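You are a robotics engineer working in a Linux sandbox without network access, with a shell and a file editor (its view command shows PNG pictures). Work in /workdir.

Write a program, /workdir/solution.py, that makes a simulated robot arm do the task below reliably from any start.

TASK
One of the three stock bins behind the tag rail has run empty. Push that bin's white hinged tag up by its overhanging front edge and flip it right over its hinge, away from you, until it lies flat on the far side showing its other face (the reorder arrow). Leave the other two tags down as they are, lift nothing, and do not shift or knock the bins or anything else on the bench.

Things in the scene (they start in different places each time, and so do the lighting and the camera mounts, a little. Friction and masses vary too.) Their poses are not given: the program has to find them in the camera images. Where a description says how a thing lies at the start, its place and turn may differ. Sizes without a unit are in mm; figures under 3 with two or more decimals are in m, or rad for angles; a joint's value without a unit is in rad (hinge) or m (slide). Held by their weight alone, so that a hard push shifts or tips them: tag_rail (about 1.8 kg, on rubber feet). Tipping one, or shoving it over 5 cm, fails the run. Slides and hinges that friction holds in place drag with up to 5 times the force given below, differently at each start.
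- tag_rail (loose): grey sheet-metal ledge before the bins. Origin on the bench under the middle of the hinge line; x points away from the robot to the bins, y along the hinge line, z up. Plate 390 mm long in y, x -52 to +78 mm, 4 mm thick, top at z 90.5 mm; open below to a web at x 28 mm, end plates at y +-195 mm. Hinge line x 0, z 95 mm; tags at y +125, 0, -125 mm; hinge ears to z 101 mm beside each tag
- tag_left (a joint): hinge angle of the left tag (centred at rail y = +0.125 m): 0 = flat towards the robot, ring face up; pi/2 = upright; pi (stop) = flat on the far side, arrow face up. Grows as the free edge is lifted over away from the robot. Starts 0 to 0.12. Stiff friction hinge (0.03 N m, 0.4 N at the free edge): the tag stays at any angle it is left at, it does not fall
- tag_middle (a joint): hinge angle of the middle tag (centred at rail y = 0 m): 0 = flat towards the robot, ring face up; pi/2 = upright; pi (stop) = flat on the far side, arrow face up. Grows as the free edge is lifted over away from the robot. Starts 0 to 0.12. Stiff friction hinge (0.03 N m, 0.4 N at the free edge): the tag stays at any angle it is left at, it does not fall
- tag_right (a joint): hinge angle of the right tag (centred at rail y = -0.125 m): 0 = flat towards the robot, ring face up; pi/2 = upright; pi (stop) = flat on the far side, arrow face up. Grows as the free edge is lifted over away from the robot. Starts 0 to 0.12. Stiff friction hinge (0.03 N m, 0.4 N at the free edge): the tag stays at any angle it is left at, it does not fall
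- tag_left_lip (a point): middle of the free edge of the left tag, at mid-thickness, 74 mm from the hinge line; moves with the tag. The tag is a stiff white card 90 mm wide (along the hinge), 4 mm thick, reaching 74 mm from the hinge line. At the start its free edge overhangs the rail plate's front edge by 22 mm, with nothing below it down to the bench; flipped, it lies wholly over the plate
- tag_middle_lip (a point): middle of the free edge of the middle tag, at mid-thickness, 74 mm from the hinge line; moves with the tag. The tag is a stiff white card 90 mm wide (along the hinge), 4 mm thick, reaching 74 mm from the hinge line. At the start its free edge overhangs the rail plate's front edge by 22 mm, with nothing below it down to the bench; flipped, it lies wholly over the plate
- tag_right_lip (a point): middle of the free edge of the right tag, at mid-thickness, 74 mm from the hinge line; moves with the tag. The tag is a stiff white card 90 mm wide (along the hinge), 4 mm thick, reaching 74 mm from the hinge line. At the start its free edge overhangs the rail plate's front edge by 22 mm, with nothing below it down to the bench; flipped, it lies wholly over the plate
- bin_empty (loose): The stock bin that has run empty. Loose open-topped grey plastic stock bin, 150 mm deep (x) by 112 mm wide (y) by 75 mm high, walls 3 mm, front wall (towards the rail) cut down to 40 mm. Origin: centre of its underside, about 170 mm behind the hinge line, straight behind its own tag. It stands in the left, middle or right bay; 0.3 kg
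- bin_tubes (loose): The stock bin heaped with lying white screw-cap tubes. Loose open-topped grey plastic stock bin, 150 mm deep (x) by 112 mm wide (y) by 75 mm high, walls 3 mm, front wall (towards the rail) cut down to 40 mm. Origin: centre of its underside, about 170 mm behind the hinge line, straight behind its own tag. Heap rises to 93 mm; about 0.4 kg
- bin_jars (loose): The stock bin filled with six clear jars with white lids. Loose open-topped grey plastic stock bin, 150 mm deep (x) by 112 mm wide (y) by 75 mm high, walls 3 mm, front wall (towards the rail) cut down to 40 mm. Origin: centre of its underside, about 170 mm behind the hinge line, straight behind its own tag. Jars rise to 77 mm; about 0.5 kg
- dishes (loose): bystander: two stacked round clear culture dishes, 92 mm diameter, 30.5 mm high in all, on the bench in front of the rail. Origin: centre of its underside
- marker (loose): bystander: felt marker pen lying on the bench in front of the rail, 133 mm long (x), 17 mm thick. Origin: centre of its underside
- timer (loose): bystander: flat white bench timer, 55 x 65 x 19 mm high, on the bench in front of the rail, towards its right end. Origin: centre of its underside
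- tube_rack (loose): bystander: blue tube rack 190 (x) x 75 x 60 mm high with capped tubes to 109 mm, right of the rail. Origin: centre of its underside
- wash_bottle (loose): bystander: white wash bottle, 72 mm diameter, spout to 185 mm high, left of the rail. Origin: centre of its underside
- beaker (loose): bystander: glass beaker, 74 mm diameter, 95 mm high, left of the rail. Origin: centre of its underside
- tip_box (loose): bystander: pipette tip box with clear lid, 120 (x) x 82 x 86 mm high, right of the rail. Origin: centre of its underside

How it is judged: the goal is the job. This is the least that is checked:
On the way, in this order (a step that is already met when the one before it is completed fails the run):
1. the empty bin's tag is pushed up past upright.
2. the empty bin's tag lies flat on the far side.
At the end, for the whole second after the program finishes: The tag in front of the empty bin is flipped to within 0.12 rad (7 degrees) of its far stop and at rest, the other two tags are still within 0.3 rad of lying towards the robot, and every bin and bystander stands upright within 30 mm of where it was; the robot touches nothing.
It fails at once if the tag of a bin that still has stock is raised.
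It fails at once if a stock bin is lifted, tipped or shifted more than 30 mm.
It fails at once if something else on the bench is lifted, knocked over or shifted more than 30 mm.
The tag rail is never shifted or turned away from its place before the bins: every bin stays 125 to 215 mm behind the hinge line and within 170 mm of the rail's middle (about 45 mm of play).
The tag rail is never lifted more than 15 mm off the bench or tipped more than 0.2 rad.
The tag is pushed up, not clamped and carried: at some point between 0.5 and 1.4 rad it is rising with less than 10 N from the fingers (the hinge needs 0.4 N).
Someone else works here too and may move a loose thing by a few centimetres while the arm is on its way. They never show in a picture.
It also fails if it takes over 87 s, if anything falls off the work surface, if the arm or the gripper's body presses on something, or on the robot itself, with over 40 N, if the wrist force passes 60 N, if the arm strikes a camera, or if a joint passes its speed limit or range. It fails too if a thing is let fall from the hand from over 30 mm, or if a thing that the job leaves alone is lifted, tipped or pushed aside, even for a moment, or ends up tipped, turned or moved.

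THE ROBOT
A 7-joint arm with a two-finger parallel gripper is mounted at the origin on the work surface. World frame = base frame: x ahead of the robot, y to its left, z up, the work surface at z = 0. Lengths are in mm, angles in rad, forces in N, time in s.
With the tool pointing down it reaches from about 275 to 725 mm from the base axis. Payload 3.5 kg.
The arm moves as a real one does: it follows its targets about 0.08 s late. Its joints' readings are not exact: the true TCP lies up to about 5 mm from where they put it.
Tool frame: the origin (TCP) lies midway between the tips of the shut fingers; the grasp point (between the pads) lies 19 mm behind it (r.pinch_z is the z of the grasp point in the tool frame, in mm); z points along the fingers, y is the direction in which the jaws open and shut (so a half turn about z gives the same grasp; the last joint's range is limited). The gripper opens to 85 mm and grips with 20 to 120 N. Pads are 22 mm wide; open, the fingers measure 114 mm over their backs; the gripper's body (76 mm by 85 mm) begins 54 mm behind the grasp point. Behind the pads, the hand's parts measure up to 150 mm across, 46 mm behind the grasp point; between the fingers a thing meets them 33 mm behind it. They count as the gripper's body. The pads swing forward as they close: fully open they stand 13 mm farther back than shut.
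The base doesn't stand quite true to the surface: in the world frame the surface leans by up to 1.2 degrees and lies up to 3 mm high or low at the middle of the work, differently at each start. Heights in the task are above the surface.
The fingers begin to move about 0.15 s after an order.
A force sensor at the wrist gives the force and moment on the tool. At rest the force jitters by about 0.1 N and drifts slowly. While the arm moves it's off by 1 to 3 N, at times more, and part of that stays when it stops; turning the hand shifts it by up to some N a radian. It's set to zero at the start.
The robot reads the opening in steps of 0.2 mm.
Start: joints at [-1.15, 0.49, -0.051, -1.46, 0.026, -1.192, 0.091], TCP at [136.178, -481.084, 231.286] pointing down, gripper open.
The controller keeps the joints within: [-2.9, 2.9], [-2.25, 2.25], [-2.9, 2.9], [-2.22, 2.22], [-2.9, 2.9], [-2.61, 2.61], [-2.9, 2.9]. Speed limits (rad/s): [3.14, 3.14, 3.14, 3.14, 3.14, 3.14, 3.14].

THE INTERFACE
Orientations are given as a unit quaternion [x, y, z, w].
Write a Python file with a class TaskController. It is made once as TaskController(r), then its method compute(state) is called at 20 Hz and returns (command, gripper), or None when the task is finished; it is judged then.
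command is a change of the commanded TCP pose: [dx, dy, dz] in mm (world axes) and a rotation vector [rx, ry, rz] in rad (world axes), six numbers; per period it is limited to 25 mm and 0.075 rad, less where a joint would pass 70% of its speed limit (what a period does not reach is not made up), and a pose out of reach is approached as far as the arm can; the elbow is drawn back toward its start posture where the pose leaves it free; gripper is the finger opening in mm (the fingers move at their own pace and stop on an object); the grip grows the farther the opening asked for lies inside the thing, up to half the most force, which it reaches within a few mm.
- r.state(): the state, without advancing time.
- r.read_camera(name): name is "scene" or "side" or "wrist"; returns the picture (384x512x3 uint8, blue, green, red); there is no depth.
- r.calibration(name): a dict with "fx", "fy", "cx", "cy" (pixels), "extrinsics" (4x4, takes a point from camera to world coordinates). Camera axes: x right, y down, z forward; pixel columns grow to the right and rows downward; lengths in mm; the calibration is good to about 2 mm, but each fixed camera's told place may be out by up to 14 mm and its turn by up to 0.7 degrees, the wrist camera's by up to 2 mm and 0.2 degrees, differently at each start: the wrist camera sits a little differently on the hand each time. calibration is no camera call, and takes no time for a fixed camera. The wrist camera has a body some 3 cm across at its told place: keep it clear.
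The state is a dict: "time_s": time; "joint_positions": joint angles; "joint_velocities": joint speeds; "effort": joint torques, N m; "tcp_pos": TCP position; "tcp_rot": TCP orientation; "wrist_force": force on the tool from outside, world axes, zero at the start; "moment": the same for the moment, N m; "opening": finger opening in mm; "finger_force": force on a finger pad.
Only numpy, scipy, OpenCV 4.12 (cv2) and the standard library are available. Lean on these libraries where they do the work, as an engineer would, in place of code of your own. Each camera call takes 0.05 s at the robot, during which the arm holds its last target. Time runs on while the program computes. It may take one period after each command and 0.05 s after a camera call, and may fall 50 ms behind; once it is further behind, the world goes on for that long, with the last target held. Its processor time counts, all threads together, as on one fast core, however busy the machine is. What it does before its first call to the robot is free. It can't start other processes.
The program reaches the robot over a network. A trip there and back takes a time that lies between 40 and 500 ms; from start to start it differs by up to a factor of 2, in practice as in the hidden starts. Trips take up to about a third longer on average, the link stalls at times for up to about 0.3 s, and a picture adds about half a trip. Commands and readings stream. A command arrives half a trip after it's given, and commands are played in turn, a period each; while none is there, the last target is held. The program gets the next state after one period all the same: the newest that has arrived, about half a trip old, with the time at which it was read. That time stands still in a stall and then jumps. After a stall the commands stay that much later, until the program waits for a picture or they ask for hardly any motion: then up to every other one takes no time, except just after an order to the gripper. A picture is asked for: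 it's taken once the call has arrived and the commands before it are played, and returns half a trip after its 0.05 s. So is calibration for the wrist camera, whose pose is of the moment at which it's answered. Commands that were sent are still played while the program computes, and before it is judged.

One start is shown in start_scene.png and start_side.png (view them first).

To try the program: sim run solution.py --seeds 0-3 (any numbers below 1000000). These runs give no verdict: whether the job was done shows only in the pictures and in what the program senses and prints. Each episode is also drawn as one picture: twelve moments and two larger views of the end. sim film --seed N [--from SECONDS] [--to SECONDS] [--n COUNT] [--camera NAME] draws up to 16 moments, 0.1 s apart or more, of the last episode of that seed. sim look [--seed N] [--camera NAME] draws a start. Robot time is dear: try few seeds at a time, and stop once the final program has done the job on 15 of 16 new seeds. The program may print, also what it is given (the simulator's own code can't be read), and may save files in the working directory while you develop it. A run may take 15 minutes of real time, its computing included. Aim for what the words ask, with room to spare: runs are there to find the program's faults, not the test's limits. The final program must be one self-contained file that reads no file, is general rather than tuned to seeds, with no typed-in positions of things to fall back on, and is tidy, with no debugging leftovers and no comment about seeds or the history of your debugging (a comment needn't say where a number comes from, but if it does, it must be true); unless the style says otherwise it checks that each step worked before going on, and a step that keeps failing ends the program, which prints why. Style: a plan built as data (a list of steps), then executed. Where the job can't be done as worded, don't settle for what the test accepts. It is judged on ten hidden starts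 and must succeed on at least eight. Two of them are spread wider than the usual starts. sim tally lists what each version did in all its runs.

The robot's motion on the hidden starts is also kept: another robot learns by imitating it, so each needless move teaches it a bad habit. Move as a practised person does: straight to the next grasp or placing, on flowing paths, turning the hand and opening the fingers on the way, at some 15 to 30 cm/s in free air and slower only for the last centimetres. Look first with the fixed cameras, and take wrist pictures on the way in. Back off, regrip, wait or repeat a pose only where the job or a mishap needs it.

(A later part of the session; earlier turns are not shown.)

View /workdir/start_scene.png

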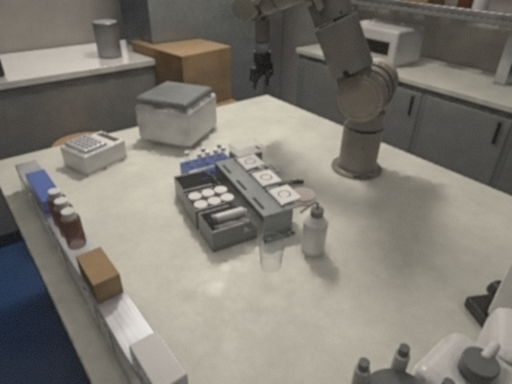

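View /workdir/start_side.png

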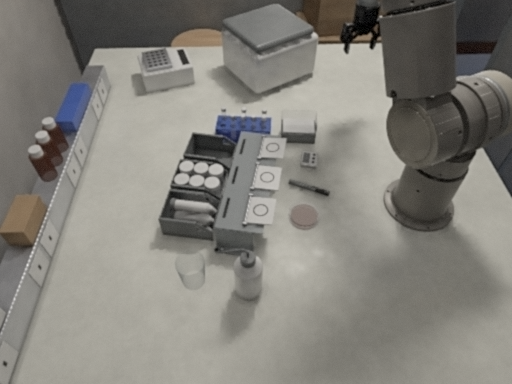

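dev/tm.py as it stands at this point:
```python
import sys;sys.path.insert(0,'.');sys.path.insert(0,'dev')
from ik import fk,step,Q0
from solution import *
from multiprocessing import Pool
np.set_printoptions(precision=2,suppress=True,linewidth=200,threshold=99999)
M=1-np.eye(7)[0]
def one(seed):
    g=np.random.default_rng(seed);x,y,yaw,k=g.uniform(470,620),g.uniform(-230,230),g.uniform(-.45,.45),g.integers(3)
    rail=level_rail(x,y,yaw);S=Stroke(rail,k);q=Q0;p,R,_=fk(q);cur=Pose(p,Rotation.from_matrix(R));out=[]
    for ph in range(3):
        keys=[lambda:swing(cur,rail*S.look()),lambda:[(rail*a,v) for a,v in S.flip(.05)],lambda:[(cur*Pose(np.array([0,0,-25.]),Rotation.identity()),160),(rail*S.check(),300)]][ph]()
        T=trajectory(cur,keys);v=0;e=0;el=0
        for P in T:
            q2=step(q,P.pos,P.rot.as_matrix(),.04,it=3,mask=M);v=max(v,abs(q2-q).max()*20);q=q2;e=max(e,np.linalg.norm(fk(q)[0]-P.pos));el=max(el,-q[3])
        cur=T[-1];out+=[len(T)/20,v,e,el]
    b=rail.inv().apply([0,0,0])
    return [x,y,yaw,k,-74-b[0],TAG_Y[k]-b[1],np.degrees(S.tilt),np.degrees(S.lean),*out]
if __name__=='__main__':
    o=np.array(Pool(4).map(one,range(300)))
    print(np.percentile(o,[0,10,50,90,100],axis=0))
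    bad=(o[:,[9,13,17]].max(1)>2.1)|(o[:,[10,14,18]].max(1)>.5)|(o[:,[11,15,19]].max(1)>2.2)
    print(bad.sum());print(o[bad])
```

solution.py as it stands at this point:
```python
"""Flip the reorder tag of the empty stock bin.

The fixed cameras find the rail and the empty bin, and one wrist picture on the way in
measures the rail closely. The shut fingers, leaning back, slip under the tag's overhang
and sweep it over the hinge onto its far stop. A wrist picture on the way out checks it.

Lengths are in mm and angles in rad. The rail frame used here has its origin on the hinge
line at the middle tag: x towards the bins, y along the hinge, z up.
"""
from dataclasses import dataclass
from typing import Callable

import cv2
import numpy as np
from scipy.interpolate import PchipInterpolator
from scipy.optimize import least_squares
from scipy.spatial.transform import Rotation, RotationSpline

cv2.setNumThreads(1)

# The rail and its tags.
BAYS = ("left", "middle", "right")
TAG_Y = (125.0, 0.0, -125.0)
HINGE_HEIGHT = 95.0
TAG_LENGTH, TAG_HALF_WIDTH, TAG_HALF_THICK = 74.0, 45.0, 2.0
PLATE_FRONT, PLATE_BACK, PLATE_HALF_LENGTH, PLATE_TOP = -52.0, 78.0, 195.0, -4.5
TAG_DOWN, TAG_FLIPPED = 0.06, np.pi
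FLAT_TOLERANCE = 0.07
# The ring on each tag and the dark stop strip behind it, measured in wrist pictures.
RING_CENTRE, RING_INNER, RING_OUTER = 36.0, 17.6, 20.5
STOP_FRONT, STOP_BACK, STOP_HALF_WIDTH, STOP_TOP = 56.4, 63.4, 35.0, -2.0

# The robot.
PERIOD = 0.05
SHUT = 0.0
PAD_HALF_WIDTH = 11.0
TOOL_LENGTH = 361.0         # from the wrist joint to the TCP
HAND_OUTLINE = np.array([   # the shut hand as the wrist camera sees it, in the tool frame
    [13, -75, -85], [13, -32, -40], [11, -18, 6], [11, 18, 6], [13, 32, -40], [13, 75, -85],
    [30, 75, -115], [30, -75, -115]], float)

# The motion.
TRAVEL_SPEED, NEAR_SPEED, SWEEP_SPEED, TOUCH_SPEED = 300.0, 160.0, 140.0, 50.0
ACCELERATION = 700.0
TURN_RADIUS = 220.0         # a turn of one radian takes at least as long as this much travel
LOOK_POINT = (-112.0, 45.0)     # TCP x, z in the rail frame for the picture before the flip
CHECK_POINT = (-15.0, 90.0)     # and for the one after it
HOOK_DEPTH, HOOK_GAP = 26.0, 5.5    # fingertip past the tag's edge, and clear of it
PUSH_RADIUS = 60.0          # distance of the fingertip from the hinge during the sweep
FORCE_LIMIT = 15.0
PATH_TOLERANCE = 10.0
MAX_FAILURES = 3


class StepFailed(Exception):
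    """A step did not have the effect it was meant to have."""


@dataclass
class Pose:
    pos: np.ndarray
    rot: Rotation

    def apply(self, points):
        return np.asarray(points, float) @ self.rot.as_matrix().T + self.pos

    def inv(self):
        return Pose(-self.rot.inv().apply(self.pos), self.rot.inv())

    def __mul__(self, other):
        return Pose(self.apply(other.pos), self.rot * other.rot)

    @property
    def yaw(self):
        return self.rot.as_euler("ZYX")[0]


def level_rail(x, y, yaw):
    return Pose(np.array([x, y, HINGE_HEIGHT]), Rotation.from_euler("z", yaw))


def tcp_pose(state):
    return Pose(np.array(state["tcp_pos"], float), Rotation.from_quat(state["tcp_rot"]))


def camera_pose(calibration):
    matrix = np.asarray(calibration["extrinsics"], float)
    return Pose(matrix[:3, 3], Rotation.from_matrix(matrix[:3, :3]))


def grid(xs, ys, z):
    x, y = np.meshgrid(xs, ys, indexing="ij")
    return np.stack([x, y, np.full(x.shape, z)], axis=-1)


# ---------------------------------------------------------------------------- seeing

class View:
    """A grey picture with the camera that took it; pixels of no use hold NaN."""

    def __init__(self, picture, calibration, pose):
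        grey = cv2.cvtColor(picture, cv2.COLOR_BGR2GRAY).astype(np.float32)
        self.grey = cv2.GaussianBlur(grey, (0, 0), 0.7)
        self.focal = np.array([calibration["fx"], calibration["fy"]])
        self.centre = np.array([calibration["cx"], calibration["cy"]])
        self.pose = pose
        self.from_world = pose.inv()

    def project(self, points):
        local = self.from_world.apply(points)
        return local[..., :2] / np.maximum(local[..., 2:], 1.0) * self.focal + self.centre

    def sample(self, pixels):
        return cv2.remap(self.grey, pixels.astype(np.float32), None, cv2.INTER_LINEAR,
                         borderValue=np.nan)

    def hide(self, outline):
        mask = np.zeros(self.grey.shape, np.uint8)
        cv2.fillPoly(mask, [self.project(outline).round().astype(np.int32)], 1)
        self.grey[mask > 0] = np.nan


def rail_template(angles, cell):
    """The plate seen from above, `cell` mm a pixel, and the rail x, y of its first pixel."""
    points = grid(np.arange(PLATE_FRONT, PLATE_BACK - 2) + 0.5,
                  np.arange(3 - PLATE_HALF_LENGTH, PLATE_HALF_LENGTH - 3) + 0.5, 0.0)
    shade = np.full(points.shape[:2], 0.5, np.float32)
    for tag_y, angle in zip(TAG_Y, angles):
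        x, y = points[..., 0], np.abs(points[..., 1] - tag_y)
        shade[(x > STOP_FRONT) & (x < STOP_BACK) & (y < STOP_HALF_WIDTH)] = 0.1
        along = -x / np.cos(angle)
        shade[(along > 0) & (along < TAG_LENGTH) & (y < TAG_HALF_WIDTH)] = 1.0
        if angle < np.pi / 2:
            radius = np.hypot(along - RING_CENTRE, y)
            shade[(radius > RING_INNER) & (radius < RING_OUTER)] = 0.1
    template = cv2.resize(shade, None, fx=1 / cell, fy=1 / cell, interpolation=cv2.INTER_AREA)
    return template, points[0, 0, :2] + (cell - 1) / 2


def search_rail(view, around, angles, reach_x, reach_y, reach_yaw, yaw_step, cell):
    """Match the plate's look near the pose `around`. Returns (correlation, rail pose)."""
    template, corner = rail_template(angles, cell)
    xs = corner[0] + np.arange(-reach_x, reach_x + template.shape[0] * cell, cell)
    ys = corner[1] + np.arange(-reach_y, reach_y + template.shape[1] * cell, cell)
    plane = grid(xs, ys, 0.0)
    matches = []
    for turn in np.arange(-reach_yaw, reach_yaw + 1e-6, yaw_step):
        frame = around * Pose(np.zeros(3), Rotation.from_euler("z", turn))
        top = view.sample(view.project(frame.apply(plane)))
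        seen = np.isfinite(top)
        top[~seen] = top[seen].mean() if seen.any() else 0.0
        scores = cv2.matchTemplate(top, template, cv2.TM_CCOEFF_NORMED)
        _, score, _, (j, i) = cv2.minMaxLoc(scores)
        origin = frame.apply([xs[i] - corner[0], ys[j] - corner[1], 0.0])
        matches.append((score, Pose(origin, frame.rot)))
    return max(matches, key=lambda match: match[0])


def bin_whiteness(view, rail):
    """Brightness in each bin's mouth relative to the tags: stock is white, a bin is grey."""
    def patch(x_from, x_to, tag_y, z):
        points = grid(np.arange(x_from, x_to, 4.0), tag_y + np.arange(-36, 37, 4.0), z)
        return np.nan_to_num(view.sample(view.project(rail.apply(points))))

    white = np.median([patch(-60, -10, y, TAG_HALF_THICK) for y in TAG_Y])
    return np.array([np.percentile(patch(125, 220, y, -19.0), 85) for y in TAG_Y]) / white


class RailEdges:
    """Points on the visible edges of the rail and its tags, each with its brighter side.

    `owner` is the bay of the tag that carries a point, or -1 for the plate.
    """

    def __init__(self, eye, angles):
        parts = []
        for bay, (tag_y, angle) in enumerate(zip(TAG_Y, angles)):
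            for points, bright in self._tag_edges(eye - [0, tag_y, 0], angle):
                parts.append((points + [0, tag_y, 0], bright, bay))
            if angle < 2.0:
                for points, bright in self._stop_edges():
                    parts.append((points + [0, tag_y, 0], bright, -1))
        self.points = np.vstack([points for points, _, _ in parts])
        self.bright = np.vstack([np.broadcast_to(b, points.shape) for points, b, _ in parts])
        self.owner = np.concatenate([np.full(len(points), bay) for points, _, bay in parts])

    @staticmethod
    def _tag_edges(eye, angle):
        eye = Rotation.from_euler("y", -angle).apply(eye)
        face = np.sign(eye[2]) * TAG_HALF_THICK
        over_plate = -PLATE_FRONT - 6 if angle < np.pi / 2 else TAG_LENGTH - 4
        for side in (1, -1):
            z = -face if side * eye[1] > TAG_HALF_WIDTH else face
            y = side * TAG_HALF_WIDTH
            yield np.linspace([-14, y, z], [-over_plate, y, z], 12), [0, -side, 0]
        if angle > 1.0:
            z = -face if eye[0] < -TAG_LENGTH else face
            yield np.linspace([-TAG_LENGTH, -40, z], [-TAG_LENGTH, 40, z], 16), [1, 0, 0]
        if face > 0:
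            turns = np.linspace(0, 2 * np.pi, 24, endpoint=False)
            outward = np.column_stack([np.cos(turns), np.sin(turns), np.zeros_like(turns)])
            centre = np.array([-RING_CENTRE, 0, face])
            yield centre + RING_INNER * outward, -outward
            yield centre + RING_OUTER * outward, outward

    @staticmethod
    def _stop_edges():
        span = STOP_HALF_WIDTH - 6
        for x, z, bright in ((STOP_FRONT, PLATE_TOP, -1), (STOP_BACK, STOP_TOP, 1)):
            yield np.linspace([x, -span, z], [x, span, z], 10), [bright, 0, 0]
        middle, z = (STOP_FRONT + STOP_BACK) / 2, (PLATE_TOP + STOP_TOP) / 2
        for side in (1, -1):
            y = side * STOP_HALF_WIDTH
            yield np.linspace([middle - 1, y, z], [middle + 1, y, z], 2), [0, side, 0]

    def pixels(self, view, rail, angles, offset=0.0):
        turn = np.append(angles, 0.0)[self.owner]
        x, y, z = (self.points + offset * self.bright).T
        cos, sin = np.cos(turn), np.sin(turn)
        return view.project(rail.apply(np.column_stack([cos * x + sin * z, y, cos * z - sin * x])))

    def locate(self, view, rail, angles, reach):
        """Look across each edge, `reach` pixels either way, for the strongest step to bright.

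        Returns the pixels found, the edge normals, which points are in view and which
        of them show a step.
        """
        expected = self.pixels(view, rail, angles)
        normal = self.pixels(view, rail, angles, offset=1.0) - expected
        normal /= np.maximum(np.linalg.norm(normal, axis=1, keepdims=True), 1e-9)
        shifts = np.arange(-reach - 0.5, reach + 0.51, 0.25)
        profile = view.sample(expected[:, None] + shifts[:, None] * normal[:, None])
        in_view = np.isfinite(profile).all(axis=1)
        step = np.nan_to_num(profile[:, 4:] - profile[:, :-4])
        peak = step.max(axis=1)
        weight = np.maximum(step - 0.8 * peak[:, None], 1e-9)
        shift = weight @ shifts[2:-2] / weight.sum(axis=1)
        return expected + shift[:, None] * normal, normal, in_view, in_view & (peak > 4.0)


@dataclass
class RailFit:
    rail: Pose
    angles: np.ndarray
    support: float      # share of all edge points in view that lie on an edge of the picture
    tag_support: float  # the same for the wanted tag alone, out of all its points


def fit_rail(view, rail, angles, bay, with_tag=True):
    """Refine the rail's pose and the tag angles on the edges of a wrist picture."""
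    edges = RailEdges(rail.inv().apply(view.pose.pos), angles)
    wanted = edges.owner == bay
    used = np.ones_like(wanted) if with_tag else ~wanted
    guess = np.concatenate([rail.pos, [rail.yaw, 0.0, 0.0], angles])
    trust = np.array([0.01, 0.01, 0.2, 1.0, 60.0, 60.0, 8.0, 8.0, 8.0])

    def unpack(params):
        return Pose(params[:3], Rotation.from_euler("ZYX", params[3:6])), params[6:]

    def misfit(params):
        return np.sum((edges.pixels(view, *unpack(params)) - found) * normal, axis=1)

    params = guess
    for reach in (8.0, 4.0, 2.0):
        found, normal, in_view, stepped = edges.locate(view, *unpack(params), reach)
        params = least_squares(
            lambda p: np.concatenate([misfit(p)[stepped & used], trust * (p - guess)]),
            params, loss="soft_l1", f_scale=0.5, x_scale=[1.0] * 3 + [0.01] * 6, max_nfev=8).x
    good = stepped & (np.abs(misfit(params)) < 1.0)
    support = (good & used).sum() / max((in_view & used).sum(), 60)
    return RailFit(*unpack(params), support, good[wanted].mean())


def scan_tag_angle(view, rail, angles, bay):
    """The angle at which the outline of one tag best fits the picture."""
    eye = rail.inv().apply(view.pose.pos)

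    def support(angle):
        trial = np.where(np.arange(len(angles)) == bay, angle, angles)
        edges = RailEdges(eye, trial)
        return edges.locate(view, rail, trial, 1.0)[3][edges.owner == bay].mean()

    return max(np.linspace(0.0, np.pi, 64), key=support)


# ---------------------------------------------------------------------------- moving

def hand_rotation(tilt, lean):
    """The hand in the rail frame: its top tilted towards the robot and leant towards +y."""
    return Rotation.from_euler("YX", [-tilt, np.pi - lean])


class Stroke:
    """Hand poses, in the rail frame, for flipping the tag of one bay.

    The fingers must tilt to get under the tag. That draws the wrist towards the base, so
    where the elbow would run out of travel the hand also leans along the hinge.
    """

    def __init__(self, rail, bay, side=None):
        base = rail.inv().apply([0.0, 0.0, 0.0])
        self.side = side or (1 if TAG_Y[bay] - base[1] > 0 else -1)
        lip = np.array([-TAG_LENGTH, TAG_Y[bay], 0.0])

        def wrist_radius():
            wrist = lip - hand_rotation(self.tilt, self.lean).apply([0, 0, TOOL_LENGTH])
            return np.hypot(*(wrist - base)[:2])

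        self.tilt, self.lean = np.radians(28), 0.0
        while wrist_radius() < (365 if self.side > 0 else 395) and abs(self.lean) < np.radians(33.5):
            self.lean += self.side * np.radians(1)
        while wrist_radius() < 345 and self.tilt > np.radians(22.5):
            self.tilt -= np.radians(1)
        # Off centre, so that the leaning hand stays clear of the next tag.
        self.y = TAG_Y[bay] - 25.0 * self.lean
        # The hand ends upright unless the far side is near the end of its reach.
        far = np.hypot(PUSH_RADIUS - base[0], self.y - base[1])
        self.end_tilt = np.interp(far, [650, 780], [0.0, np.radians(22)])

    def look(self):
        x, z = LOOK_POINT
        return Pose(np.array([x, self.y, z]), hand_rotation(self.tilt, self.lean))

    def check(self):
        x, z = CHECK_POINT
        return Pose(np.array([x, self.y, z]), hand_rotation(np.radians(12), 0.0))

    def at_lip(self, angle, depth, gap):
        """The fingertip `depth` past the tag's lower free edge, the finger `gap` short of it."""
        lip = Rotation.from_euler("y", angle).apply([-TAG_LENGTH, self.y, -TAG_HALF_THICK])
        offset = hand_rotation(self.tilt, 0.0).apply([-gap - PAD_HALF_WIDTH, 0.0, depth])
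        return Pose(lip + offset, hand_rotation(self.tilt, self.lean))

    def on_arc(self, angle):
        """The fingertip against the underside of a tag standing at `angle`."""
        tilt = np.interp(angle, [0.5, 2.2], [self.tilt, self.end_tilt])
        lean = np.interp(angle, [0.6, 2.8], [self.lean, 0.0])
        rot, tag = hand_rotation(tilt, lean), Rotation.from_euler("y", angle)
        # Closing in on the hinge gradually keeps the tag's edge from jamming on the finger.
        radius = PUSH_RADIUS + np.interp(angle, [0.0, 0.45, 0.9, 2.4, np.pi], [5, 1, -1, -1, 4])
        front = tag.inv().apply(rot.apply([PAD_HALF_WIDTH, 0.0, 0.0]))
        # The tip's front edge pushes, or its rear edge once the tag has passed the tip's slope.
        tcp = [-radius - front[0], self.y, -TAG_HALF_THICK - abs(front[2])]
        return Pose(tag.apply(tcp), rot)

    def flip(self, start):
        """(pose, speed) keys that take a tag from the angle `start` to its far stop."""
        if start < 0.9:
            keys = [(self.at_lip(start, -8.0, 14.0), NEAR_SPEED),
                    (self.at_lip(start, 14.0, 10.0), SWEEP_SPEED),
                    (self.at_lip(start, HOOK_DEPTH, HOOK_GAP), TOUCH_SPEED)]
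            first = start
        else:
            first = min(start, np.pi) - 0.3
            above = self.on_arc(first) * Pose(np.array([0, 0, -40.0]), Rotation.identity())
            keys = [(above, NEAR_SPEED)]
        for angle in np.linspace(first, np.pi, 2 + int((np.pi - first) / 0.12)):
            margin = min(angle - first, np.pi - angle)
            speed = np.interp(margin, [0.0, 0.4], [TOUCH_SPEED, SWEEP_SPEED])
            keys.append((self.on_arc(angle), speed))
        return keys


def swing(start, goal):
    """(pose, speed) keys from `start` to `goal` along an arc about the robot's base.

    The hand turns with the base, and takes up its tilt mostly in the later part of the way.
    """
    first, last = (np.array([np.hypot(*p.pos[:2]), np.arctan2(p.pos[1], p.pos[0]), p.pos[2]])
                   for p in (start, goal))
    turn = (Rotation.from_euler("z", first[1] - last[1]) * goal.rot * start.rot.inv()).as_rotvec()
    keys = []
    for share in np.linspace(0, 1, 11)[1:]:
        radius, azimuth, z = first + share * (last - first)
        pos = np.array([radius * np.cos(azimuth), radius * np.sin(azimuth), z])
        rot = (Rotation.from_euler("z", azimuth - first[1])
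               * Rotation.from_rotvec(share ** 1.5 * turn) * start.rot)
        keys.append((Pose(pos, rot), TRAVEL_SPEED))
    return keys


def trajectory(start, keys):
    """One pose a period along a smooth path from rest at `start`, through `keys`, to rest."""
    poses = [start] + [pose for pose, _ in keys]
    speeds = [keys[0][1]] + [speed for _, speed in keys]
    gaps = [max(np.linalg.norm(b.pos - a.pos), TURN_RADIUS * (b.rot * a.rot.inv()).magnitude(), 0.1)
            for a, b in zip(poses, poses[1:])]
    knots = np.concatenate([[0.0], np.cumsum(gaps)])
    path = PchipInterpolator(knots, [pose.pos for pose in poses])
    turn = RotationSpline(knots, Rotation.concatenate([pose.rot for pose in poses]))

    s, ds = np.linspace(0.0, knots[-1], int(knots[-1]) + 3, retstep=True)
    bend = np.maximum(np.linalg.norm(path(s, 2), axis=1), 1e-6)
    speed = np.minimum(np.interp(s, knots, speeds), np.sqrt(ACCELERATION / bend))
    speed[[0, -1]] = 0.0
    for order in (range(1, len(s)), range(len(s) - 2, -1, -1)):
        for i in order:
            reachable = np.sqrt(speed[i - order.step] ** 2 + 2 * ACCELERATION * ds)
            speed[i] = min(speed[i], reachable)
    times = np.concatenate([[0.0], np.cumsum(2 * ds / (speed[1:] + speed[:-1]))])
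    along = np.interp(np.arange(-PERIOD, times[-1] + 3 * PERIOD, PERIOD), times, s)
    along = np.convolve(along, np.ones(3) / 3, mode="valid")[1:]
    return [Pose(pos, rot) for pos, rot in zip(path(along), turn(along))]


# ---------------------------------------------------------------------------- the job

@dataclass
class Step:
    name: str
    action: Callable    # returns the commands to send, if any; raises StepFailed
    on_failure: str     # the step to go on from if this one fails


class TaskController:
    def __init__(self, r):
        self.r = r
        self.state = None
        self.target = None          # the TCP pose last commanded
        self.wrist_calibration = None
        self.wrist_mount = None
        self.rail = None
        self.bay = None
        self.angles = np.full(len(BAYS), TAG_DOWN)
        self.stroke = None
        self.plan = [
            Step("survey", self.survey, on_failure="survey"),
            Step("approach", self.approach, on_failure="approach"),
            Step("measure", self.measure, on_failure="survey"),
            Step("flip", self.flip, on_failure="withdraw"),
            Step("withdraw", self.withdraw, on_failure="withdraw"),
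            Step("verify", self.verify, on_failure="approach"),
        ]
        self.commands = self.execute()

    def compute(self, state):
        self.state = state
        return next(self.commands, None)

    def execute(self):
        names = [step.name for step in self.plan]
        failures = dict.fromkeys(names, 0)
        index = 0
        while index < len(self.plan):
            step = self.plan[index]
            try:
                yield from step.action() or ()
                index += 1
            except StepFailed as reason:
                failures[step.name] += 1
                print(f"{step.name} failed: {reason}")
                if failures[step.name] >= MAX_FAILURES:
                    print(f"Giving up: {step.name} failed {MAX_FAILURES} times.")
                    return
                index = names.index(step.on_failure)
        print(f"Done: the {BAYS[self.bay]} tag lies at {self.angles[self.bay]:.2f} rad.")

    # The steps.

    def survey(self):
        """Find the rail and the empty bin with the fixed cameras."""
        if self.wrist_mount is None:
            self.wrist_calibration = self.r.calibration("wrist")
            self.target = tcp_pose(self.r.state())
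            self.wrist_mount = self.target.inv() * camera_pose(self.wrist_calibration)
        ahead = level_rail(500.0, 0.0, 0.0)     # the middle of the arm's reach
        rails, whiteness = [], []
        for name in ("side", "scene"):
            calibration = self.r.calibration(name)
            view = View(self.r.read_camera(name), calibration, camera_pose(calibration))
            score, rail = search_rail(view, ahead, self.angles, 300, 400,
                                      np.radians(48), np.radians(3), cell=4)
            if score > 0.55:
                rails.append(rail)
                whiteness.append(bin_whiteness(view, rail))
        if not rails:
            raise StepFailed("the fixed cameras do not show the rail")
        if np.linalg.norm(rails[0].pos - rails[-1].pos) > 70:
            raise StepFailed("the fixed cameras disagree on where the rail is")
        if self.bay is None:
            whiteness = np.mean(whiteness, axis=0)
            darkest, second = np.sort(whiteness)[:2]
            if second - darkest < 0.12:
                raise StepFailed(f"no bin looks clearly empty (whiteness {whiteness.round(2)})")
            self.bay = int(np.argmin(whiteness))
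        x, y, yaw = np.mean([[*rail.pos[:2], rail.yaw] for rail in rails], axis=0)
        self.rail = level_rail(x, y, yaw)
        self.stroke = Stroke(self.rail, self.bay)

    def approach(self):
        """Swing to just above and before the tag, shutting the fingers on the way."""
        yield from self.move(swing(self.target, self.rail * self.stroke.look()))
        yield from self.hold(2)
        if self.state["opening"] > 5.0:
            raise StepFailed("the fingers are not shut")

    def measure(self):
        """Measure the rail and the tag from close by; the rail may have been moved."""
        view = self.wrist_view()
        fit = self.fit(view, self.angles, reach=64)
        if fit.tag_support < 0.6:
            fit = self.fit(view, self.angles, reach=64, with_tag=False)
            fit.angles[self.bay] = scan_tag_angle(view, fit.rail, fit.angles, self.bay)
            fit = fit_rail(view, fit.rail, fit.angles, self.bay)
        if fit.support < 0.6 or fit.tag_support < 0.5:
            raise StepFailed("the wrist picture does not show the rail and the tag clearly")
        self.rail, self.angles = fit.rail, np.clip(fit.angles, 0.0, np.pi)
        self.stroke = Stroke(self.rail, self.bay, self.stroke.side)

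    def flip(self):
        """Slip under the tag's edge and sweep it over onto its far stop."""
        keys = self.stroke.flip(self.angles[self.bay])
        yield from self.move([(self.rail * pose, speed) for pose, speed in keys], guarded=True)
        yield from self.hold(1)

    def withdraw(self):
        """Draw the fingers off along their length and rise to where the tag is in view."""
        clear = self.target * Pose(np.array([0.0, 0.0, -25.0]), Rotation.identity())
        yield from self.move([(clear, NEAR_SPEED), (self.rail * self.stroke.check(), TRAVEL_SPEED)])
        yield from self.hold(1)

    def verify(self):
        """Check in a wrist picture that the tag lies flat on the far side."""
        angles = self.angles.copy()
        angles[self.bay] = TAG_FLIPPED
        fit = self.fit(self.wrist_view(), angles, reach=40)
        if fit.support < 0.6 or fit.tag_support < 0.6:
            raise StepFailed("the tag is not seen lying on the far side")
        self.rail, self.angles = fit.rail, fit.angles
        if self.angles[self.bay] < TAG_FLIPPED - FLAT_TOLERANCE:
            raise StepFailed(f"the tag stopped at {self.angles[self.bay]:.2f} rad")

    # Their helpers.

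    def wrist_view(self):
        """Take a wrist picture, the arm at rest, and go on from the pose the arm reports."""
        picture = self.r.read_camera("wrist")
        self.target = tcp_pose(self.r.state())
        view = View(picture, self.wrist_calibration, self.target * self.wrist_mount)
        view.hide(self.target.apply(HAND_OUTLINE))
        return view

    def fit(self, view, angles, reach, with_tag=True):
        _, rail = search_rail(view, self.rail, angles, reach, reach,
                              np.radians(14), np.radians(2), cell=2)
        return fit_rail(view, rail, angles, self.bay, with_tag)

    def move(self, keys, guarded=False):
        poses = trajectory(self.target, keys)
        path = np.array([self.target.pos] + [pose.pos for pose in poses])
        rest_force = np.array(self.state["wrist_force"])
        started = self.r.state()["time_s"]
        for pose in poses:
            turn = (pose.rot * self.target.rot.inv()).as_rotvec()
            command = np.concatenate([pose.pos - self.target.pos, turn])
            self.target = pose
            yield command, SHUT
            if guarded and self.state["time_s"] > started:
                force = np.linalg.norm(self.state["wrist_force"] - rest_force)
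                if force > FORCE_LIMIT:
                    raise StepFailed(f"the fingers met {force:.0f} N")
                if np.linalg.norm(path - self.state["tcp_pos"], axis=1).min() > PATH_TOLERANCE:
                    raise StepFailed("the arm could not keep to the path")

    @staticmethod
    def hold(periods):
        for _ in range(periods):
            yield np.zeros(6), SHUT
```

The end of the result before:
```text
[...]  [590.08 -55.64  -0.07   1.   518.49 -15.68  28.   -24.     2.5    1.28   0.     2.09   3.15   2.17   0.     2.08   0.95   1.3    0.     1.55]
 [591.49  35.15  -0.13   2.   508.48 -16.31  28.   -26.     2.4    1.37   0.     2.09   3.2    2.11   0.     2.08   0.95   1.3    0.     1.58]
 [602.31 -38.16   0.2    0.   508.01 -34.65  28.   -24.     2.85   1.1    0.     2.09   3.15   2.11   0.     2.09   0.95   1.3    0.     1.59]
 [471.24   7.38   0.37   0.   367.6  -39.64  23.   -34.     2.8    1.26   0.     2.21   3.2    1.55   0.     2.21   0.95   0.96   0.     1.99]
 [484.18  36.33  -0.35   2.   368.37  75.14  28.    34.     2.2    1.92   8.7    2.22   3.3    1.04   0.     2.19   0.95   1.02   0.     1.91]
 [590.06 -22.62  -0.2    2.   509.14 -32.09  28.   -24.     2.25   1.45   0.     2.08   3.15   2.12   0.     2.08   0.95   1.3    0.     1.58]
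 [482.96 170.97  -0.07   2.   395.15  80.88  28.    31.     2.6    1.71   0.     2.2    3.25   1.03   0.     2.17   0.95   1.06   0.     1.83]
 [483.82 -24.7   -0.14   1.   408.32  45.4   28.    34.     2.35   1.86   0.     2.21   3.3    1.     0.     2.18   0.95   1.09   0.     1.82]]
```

```bash
cd /workdir; python3 - <<'E'
s=open('solution.py').read()
s=s.replace("""        self.side = side or (1 if TAG_Y[bay] - base[1] > 0 else -1)
        lip = np.array([-TAG_LENGTH, TAG_Y[bay], 0.0])
""","""        lip = np.array([-TAG_LENGTH, TAG_Y[bay], 0.0])
        # Lean away from the base. The arm's offsets make the two sides differ a little.
        ahead, aside = (lip - base)[:2]
        self.side = side or (1 if aside > np.interp(ahead, [400, 480], [30, -50]) else -1)
""").replace("TURN_RADIUS = 220.0","TURN_RADIUS = 260.0")
open('solution.py','w').write(s)
E
export OMP_NUM_THREADS=1; python3 dev/tm.py
cat > dev/wrap.txt <<'E'


import pickle as _pk
_Base=TaskController
class TaskController(_Base):
    def __init__(s,r):
        s.D={'log':[],'w':[]};s.phase='';super().__init__(r)
        np.set_printoptions(precision=2,suppress=True,linewidth=200)
        for st in s.plan:
            def w(f=st.action,n=st.name):
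                s.phase=n;o=f()
                if n in('survey','measure','verify'):
                    print(n,'t%.1f'%s.r.state()['time_s'],'bay',s.bay,s.rail.pos,np.degrees(s.rail.rot.as_euler('ZYX')),'ang',s.angles,'tilt/lean',np.degrees([s.stroke.tilt,s.stroke.lean]).round())
                    s.D[n]=(s.rail.pos,s.rail.rot.as_quat())
                    if n=='survey' and 'key' not in s.D: s.D['key']='%d_%d'%tuple(s.rail.pos[:2])
                return o
            st.action=w
    def wrist_view(s):
        rc=s.r.read_camera;t0=s.target
        class R:
            def __getattr__(q,n):return getattr(r0,n)
            def read_camera(q,n):
                s.pic=rc(n);return s.pic
        r0=s.r;s.r=R();v=super().wrist_view();s.r=r0
        s.D['w'].append((s.pic,s.wrist_calibration,v.pose.pos,v.pose.rot.as_quat(),s.target.pos,s.target.rot.as_quat()))
        print('  rebase',s.target.pos-t0.pos);return v
    def fit(s,*a,**k):
        f=super().fit(*a,**k);print('  fit %.2f %.2f'%(f.support,f.tag_support),f.angles);return f
    def compute(s,st):
        o=super().compute(st)
        s.D['log'].append((s.phase,dict(st),s.target.pos,s.target.rot.as_quat()))
        if o is None:
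            L=[l for l in s.D['log'] if l[0]=='flip']
            if L:
                P=np.array([l[2] for l in L]);F=np.array([l[1]['wrist_force'] for l in L]);Q=np.array([l[1]['joint_positions'] for l in L])
                print('  flip maxF %.1f elbow %.2f'%(np.linalg.norm(F-F[0],axis=1).max(),Q[:,3].min()),'key',s.D['key'])
            _pk.dump(s.D,open('/workdir/data/r_%s.pkl'%s.D.get('key'),'wb'))
        return o
E
cat solution.py dev/wrap.txt > dev/dbg.py; sim run dev/dbg.py --seeds 0-2
```

```text
[[ 470.6  -229.86   -0.45    0.    284.13 -574.66   23.    -34.      1.6     0.55    0.      1.49    2.85    0.47    0.      1.35    0.9     0.35    0.      0.84]
 [ 488.29 -189.14   -0.37    0.    386.67 -264.66   28.    -26.      2.05    0.92    0.      1.84    2.9     0.86    0.      1.82    0.95    0.68    0.      1.3 ]
 [ 556.39   12.24    0.01    1.    461.86    3.78   28.      0.      2.65    1.32    0.      2.08    3.15    1.17    0.      2.08    0.95    1.09    0.      1.56]
 [ 608.58  173.42    0.36    2.    533.61  307.59   28.     21.      3.6     1.7     0.      2.14    3.41    1.54    0.      2.14    0.95    1.29    0.      1.82]
 [ 619.65  228.79    0.45    2.    578.53  504.46   28.     34.      4.05    2.17   19.06    2.22    3.5     1.73    0.      2.21    0.95    1.37    0.      2.05]]
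7
[[ 477.51    2.91    0.02    1.    403.49   -5.36   25.    -34.      2.5     1.5     0.      2.2     3.45    1.63    0.      2.2     0.95    1.04    0.      1.88]
 [ 494.     39.53    0.29    0.    410.53   20.92   28.     34.      2.9     1.76   19.06    2.22    3.5     0.85    0.      2.21    0.95    1.09    0.      1.82]
 [ 480.59 -160.6    -0.32    1.    432.71   -1.42   28.     34.      1.95    2.17    0.      2.22    3.5     0.83    0.      2.19    0.95    1.14    0.      1.76]
 [ 471.24    7.38    0.37    0.    367.6   -39.64   23.    -34.      2.8     1.26    0.      2.21    3.4     1.41    0.      2.21    0.95    0.97    0.      1.99]
 [ 484.18   36.33   -0.35    2.    368.37   75.14   28.     34.      2.2     1.92    8.7     2.22    3.5     0.89    0.      2.19    0.95    1.02    0.      1.91]
 [ 482.96  170.97   -0.07    2.    395.15   80.88   28.     31.      2.6     1.71    0.      2.2     3.45    0.87    0.      2.17    0.95    1.06    0.      1.83]
 [ 483.82  -24.7    -0.14    1.    408.32   45.4    28.     34.      2.35    1.86    0.      2.21    3.5     0.85    0.      2.18    0.95    1.09    0.      1.82]]
seed 0: ran (9.95 s, 0.28 s of it while the program computed)
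  peaks (forces smoothed over 0.04 s; joint_speed as a share of its limit): {'wrist_N': 13.47, 'joint_speed': 0.54}
  printed:
    survey t0.9 bay 0 [ 495.09 -180.21   95.  ] [-21.   0.   0.] ang [0.06 0.06 0.06] tilt/lean [28. 15.]
      rebase [ 0.58 -3.55  5.94]
      fit 0.97 1.00 [0.09 0.02 0.07]
    measure t3.9 bay 0 [ 513.85 -172.77   95.41] [-18.55   0.82   1.01] ang [0.09 0.02 0.07] tilt/lean [28. 13.]
      rebase [ 0.86 -0.25  1.26]
      fit 0.99 1.00 [3.19 0.03 0.13]
    verify t8.6 bay 0 [ 512.74 -175.04   93.66] [-18.6    0.29   1.26] ang [3.19 0.03 0.13] tilt/lean [28. 13.]
    Done: the left tag lies at 3.19 rad.
      flip maxF 2.9 elbow -2.18 key 495_-180
seed 1: ran (10.52 s, 0.29 s of it while the program computed)
  peaks (forces smoothed over 0.04 s; joint_speed as a share of its limit): {'wrist_N': 3.86, 'joint_speed': 0.44}
  printed:
    survey t1.0 bay 1 [568.96  85.49  95.  ] [18.  0.  0.] ang [0.06 0.06 0.06] tilt/lean [ 28. -19.]
      rebase [-0.2  -1.5   4.39]
      fit 0.95 1.00 [0.06 0.08 0.01]
    measure t4.3 bay 1 [561.81  84.95  95.47] [18.61  1.12 -0.12] ang [0.06 0.08 0.01] tilt/lean [ 28. -21.]
      rebase [0.94 0.68 1.41]
      fit 0.95 1.00 [0.08 3.15 0.04]
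    verify t9.1 bay 1 [560.99  87.29  91.6 ] [18.88  0.32  0.24] ang [0.08 3.15 0.04] tilt/lean [ 28. -21.]
    Done: the middle tag lies at 3.15 rad.
      flip maxF 4.1 elbow -2.08 key 568_85
seed 2: ran (10.73 s, 0.28 s of it while the program computed)
  peaks (forces smoothed over 0.04 s; joint_speed as a share of its limit): {'wrist_N': 13.12, 'joint_speed': 0.49}
  printed:
    survey t1.1 bay 0 [ 538.9  -107.66   95.  ] [-16.5   0.    0. ] ang [0.06 0.06 0.06] tilt/lean [28.  5.]
      rebase [ 0.59 -3.11  6.22]
      fit 1.00 1.00 [0.01 0.05 0.04]
    measure t4.5 bay 0 [ 529.28 -130.17   92.81] [-15.75   0.51   1.01] ang [0.01 0.05 0.04] tilt/lean [28. 10.]
      rebase [ 1.   -0.51  1.24]
      fit 1.00 1.00 [3.18 0.06 0.06]
    verify t9.3 bay 0 [ 528.02 -131.47   90.27] [-15.66  -0.02   1.19] ang [3.18 0.06 0.06] tilt/lean [28. 10.]
    Done: the left tag lies at 3.18 rad.
      flip maxF 3.0 elbow -2.14 key 538_-107
seed 0 drawn, picture: /workdir/pics/film_8_0.png
seed 1 drawn, picture: /workdir/pics/film_8_1.png
seed 2 drawn, picture: /workdir/pics/film_8_2.png
3 run
```

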